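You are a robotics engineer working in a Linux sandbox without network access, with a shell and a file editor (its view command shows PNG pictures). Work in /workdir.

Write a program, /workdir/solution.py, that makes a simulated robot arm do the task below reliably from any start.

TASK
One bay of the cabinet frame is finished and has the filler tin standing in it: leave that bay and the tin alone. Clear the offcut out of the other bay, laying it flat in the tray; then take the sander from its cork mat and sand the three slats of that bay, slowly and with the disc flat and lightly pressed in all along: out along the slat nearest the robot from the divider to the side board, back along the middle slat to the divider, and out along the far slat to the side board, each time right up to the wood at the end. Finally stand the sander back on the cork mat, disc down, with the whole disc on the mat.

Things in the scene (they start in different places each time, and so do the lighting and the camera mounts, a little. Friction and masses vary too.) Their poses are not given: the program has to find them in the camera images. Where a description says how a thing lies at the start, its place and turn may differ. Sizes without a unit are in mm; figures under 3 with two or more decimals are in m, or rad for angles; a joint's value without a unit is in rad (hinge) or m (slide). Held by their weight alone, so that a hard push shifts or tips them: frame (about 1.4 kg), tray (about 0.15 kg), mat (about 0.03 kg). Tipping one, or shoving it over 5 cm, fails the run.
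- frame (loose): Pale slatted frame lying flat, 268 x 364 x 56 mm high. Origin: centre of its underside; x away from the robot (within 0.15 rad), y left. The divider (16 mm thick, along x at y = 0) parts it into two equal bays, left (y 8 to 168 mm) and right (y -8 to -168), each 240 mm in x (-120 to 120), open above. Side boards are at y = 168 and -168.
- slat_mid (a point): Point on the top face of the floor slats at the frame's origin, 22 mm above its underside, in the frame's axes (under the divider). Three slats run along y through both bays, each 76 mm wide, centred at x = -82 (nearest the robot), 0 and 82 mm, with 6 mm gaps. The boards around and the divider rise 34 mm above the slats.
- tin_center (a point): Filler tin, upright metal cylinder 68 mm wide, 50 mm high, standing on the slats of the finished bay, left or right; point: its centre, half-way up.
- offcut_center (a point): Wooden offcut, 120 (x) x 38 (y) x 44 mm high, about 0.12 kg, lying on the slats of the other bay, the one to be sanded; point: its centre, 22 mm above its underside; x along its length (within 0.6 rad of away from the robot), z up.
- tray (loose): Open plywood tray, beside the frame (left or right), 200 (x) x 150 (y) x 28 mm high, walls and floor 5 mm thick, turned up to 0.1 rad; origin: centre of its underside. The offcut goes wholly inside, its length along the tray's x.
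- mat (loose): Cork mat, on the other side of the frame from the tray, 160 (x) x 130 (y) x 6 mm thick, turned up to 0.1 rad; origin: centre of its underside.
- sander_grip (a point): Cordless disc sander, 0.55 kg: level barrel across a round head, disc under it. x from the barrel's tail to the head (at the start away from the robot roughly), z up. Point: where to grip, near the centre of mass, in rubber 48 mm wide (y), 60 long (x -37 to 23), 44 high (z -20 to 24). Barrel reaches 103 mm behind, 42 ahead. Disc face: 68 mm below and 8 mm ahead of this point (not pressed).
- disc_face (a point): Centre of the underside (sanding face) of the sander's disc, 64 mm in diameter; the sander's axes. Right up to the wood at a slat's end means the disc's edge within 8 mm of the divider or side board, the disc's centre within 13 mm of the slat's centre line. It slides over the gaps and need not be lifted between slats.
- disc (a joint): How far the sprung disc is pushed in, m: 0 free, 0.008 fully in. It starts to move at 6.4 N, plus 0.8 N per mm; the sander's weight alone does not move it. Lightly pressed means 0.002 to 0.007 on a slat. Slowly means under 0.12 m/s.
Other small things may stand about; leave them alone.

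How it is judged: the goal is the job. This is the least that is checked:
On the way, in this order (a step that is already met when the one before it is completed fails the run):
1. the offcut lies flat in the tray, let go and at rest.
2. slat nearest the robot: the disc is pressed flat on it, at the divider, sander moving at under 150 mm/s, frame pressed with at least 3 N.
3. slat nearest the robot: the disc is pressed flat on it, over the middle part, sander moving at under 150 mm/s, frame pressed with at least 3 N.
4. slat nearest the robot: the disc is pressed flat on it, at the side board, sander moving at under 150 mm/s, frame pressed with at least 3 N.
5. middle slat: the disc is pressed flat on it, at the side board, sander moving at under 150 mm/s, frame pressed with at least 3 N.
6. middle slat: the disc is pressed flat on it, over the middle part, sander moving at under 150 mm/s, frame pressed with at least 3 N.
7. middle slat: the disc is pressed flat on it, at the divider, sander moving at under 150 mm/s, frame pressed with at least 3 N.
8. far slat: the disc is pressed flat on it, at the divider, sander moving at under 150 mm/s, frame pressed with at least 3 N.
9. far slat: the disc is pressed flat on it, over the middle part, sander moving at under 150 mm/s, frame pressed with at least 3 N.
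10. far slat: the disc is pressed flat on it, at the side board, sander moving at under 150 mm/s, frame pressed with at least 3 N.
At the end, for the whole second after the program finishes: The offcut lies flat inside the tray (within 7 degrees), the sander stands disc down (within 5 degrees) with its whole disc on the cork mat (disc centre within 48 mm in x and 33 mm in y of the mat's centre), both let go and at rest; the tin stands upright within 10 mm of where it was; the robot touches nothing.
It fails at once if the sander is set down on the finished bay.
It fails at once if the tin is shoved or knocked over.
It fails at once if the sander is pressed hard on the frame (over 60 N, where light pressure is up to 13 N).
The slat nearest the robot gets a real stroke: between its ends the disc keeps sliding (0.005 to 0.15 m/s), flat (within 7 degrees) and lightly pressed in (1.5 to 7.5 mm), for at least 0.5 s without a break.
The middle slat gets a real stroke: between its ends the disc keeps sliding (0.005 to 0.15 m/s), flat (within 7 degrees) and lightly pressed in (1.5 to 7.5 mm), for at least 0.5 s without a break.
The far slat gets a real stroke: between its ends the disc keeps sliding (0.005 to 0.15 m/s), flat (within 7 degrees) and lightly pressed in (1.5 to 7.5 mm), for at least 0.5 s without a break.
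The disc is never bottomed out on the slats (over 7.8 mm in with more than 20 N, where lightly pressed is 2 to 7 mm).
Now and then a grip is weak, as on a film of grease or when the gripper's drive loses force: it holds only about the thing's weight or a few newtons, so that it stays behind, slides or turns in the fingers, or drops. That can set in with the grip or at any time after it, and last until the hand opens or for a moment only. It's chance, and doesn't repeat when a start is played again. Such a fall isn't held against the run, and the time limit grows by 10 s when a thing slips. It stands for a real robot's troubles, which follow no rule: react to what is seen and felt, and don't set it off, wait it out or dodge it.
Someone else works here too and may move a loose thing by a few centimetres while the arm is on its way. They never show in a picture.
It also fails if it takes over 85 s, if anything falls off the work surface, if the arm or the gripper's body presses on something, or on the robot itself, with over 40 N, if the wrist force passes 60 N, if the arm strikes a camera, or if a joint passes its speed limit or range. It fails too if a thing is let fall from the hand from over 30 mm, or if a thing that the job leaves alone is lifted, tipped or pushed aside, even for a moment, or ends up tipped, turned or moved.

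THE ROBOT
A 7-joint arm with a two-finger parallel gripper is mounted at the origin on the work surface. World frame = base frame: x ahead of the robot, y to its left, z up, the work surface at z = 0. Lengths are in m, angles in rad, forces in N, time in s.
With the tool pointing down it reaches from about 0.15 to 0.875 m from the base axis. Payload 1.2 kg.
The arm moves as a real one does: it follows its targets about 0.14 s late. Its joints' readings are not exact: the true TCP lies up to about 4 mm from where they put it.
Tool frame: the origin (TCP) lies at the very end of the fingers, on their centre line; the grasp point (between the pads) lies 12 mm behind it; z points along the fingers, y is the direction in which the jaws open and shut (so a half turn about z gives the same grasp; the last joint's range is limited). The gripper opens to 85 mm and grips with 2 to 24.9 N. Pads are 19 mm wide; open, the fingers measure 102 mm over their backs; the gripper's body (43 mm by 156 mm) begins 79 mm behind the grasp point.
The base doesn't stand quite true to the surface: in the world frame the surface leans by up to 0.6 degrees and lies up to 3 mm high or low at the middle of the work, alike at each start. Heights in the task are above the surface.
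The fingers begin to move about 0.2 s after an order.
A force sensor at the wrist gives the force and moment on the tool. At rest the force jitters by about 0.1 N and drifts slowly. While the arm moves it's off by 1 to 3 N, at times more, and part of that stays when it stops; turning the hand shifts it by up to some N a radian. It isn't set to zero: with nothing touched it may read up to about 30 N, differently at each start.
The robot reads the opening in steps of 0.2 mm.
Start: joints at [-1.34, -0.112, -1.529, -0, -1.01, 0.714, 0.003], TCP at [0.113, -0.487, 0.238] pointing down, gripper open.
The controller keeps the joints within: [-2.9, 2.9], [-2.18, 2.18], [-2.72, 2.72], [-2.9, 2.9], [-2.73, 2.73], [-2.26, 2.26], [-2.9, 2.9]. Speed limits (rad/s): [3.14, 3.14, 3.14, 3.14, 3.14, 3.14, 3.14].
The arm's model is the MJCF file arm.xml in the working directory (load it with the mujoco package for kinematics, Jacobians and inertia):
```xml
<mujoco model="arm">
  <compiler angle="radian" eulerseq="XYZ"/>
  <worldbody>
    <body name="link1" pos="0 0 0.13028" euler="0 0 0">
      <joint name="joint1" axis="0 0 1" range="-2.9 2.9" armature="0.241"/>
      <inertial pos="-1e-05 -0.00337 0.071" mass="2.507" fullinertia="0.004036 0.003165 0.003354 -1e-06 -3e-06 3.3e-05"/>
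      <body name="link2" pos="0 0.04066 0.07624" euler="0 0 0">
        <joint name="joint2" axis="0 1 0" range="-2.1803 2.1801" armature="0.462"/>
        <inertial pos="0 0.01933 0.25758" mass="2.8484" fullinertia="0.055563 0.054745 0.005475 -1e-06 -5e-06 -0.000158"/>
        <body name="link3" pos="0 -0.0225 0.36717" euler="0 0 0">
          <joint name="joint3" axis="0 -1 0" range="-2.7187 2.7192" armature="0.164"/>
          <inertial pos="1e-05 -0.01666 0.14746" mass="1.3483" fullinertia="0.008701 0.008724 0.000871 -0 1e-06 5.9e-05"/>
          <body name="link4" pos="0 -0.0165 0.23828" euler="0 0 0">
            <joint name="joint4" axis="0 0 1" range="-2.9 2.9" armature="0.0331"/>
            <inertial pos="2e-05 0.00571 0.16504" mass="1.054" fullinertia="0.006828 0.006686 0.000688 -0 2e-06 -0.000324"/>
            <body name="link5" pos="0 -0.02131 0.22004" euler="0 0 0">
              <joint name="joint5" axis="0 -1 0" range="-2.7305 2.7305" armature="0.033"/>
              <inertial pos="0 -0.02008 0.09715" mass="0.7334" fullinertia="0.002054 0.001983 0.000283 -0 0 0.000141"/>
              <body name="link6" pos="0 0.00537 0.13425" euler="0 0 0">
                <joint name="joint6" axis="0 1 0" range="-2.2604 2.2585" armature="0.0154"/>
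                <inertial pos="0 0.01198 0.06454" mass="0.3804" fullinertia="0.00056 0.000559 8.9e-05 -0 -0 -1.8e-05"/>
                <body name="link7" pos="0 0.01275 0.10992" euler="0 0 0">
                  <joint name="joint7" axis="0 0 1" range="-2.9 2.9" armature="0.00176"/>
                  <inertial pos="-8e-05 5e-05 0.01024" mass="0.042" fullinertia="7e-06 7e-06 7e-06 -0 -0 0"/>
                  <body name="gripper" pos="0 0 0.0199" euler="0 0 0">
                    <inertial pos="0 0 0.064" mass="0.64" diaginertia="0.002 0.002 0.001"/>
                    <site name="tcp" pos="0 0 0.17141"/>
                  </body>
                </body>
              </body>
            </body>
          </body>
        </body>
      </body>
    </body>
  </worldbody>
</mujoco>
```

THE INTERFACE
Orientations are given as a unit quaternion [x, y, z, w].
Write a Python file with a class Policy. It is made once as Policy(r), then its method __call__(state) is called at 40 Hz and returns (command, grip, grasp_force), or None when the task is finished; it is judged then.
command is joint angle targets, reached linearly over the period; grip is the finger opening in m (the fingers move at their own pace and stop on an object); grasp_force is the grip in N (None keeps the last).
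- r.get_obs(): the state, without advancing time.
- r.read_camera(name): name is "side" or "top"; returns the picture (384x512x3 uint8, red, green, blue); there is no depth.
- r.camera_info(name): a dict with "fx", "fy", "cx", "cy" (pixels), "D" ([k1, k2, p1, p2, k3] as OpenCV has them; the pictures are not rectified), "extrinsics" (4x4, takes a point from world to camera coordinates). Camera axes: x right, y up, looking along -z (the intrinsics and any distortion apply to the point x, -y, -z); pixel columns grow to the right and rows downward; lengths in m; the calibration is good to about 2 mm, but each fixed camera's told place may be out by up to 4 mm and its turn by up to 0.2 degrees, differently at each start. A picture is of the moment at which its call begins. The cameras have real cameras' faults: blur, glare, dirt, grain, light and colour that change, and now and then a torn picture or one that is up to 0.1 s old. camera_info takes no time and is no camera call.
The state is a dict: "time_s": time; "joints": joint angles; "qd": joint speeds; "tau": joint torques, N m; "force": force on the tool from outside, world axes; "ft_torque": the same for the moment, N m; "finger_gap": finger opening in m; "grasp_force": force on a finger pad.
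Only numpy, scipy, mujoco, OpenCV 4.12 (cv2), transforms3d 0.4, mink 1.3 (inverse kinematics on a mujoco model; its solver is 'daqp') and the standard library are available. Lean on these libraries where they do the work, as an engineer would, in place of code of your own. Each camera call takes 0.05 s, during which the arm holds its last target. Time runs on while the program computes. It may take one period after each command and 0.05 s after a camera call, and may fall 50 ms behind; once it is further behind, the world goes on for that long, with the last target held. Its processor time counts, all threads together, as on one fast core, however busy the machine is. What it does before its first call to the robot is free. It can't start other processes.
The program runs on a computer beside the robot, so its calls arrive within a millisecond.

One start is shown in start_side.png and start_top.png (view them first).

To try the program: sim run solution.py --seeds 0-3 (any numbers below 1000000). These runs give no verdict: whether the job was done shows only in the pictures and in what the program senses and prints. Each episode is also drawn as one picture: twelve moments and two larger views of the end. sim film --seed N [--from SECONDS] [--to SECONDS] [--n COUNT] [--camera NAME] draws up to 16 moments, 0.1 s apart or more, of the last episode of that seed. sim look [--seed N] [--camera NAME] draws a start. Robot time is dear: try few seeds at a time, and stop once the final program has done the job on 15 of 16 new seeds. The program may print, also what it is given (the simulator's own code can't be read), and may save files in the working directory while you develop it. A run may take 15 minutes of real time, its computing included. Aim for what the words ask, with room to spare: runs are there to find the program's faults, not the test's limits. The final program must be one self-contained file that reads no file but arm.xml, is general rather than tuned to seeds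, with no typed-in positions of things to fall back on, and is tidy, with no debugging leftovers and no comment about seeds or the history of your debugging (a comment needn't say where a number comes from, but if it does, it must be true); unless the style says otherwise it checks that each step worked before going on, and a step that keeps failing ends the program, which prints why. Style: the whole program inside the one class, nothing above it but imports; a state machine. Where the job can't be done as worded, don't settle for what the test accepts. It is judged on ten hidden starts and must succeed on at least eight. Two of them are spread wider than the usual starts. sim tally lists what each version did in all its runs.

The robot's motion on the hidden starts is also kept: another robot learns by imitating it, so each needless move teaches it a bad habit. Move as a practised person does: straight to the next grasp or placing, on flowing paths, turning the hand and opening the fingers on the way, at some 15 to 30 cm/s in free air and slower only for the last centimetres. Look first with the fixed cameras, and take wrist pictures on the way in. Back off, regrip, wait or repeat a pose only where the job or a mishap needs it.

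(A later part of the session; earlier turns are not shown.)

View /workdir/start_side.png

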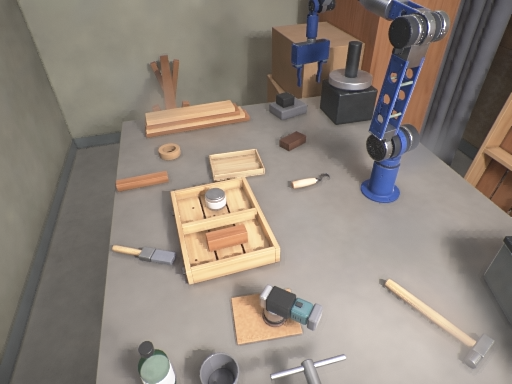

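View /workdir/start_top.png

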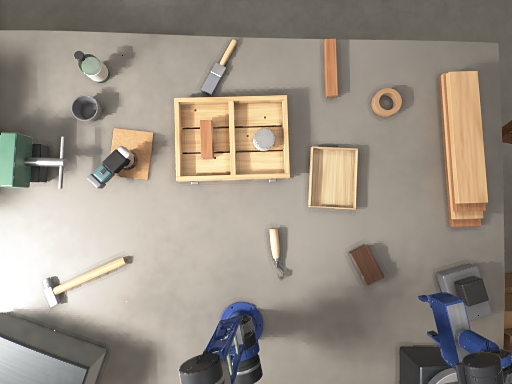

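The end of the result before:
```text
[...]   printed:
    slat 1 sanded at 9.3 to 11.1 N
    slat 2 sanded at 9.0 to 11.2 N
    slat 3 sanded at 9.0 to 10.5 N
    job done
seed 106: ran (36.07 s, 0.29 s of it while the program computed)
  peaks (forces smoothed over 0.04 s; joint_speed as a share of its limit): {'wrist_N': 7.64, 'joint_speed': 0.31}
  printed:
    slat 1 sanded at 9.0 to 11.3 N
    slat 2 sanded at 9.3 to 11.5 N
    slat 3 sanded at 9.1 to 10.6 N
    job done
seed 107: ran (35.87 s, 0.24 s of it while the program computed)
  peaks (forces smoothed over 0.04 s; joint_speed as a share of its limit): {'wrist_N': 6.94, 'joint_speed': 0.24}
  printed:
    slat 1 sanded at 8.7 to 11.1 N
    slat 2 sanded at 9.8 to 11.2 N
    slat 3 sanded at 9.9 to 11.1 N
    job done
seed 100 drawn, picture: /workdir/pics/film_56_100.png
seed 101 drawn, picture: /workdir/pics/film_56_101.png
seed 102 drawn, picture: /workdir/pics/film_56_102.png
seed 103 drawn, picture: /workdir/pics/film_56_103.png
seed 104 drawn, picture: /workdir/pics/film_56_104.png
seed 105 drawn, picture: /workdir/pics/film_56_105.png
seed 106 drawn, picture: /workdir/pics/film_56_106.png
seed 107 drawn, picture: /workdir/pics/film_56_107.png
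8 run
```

```bash
cd /workdir; sim run solution.py --seeds 108-115 | grep -v drawn; python - <<'E'
import cv2,glob,numpy as np
T=[]
for s in range(100,116):
    im=cv2.imread(glob.glob(f'pics/film_*_{s}.png')[0])[675:]
    t=np.hstack([im[70:360,60:540],im[130:420,780:1040]]);cv2.putText(t,str(s),(5,20),0,.7,(0,255,255),2);T.append(t)
for k in(0,1): cv2.imwrite(f'pics/end{k}.png',cv2.resize(np.vstack([np.hstack(T[8*k+i:8*k+i+2]) for i in range(0,8,2)]),None,fx=1.3,fy=1.3,interpolation=2))
E
sim tally | tail -8
```

View /workdir/pics/end0.png

View /workdir/pics/end1.png

```text
seed 108: ran (36.56 s, 0.28 s of it while the program computed)
  peaks (forces smoothed over 0.04 s; joint_speed as a share of its limit): {'wrist_N': 7.29, 'joint_speed': 0.3}; upsets: ['tray was moved 27 mm at 2.2 s']
  printed:
    slat 1 sanded at 8.8 to 11.0 N
    slat 2 sanded at 9.7 to 10.9 N
    slat 3 sanded at 9.8 to 11.2 N
    job done
seed 109: ran (36.76 s, 0.26 s of it while the program computed)
  peaks (forces smoothed over 0.04 s; joint_speed as a share of its limit): {'wrist_N': 7.01, 'joint_speed': 0.26}
  printed:
    slat 1 sanded at 9.2 to 10.6 N
    slat 2 sanded at 9.6 to 11.3 N
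    slat 3 sanded at 9.5 to 11.1 N
    job done
seed 110: ran (35.83 s, 0.28 s of it while the program computed)
  peaks (forces smoothed over 0.04 s; joint_speed as a share of its limit): {'wrist_N': 7.65, 'joint_speed': 0.33}
  printed:
    slat 1 sanded at 8.9 to 11.2 N
    slat 2 sanded at 8.8 to 11.6 N
    slat 3 sanded at 8.6 to 10.7 N
    job done
seed 111: ran (35.34 s, 0.27 s of it while the program computed)
  peaks (forces smoothed over 0.04 s; joint_speed as a share of its limit): {'wrist_N': 7.1, 'joint_speed': 0.25}
  printed:
    slat 1 sanded at 8.8 to 10.5 N
    slat 2 sanded at 8.9 to 10.6 N
    slat 3 sanded at 8.7 to 10.3 N
    job done
seed 112: ran (36.36 s, 0.28 s of it while the program computed)
  peaks (forces smoothed over 0.04 s; joint_speed as a share of its limit): {'wrist_N': 7.42, 'joint_speed': 0.22}
  printed:
    slat 1 sanded at 8.9 to 10.7 N
    slat 2 sanded at 8.6 to 10.2 N
    slat 3 sanded at 9.1 to 10.6 N
    job done
seed 113: ran (36.38 s, 0.25 s of it while the program computed)
  peaks (forces smoothed over 0.04 s; joint_speed as a share of its limit): {'wrist_N': 7.16, 'joint_speed': 0.2}
  printed:
    slat 1 sanded at 8.7 to 11.1 N
    slat 2 sanded at 9.7 to 11.2 N
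    slat 3 sanded at 10.1 to 11.5 N
    job done
seed 114: ran (37.16 s, 0.26 s of it while the program computed)
  peaks (forces smoothed over 0.04 s; joint_speed as a share of its limit): {'wrist_N': 7.93, 'joint_speed': 0.23}
  printed:
    slat 1 sanded at 9.0 to 10.6 N
    slat 2 sanded at 9.4 to 11.3 N
    slat 3 sanded at 9.7 to 11.5 N
    job done
seed 115: ran (35.11 s, 0.31 s of it while the program computed)
  peaks (forces smoothed over 0.04 s; joint_speed as a share of its limit): {'wrist_N': 7.02, 'joint_speed': 0.34}
  printed:
    slat 1 sanded at 8.7 to 11.2 N
    slat 2 sanded at 9.0 to 11.5 N
    slat 3 sanded at 9.0 to 10.9 N
    job done
8 run
version 10, inj.py: 1 runs, on seeds 23; peak wrist force 7 N, highest fall 0 mm, largest shift of a thing to be left alone 0 mm
version 11, inj.py: 1 runs, on seeds 24; peak wrist force 7 N, highest fall 55 mm, largest shift of a thing to be left alone 0 mm
version 12, inj.py: 3 runs, on seeds 25-27; peak wrist force 27 N, highest fall 42 mm, largest shift of a thing to be left alone 20 mm
version 13, inj.py: 2 runs, on seeds 28-29; peak wrist force 7 N, highest fall 0 mm, largest shift of a thing to be left alone 0 mm
version 14, inj.py: 1 runs, on seeds 26; peak wrist force 7 N, highest fall 27 mm, largest shift of a thing to be left alone 9 mm
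version 15, inj.py: 1 runs, on seeds 30; peak wrist force 7 N, highest fall 0 mm, largest shift of a thing to be left alone 0 mm
version 16, inj.py: 1 runs, on seeds 31; peak wrist force 7 N, highest fall 0 mm, largest shift of a thing to be left alone 0 mm
version 17, solution.py as it stands: 16 runs, on seeds 100-115; peak wrist force 8 N, highest fall 0 mm, largest shift of a thing to be left alone 0 mm
```

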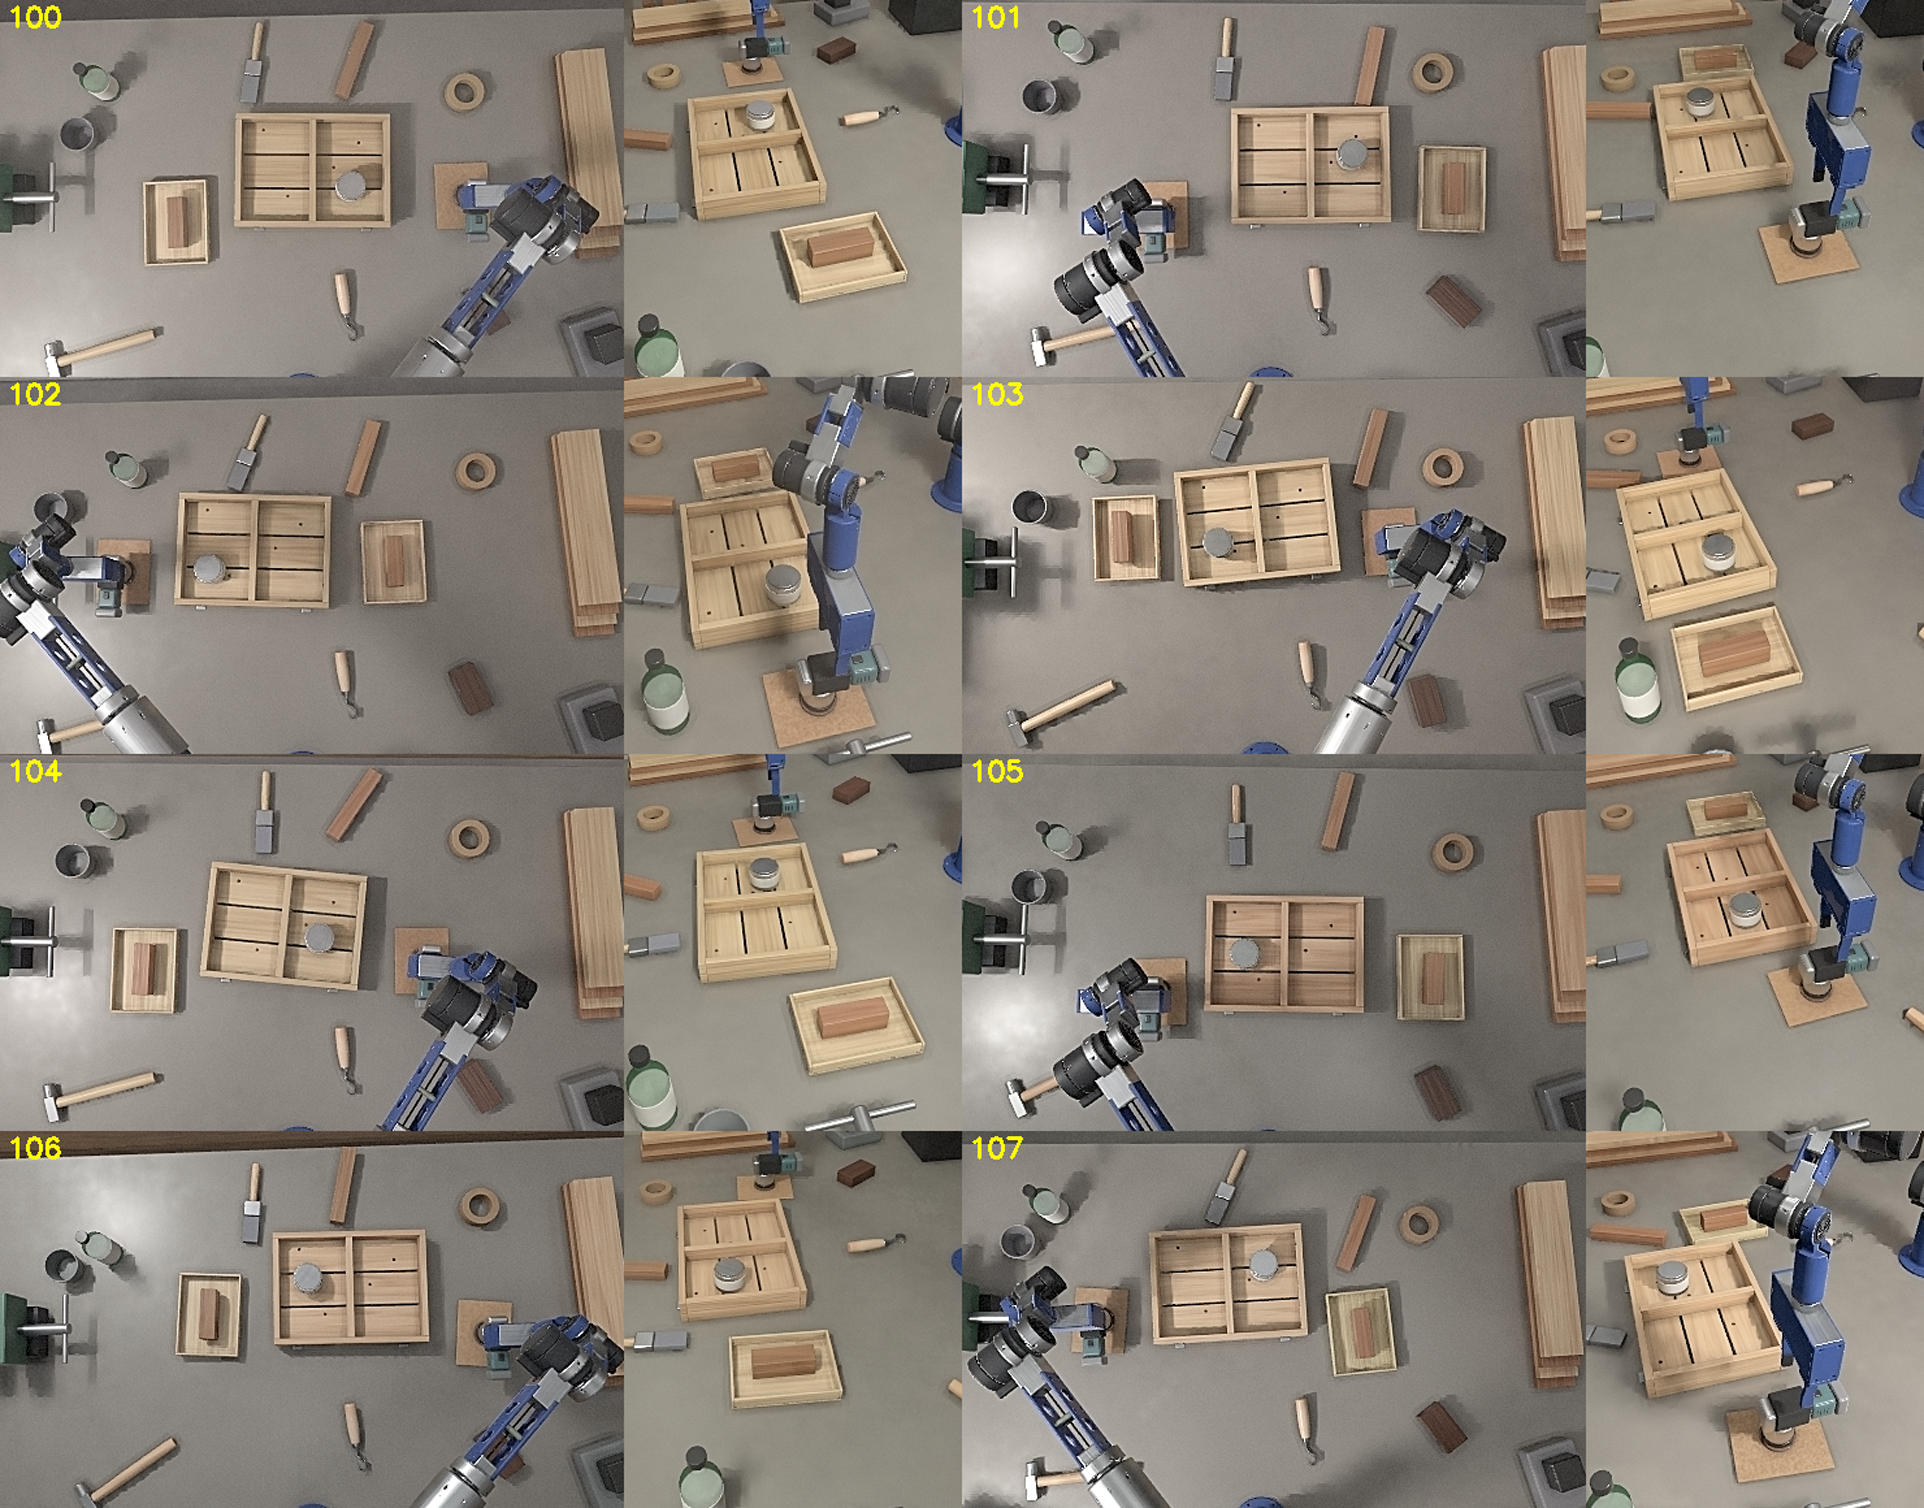

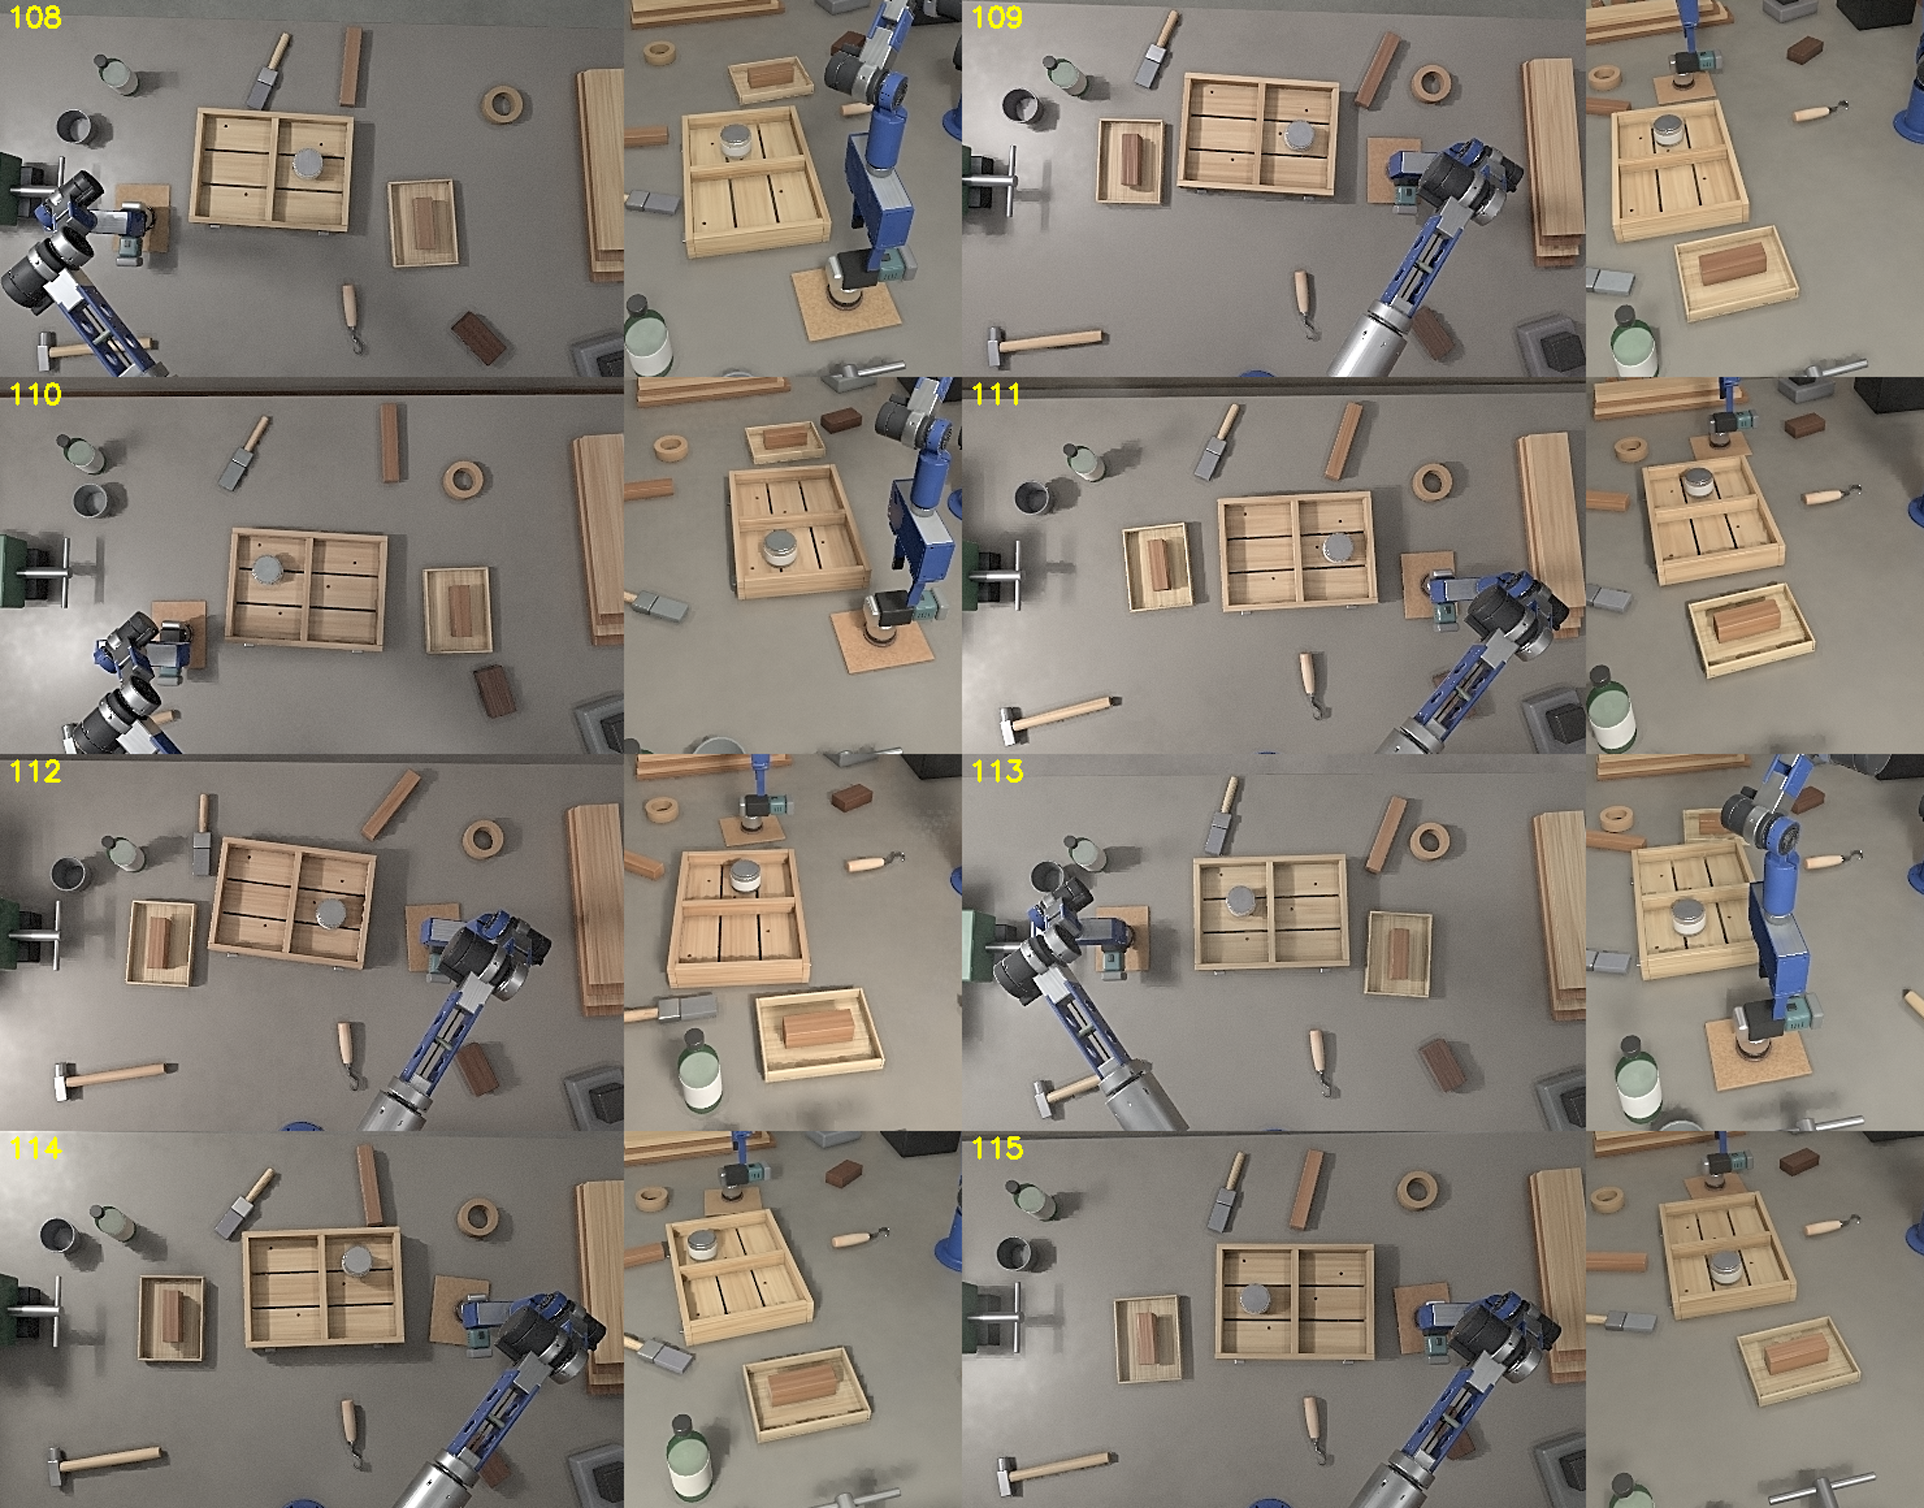

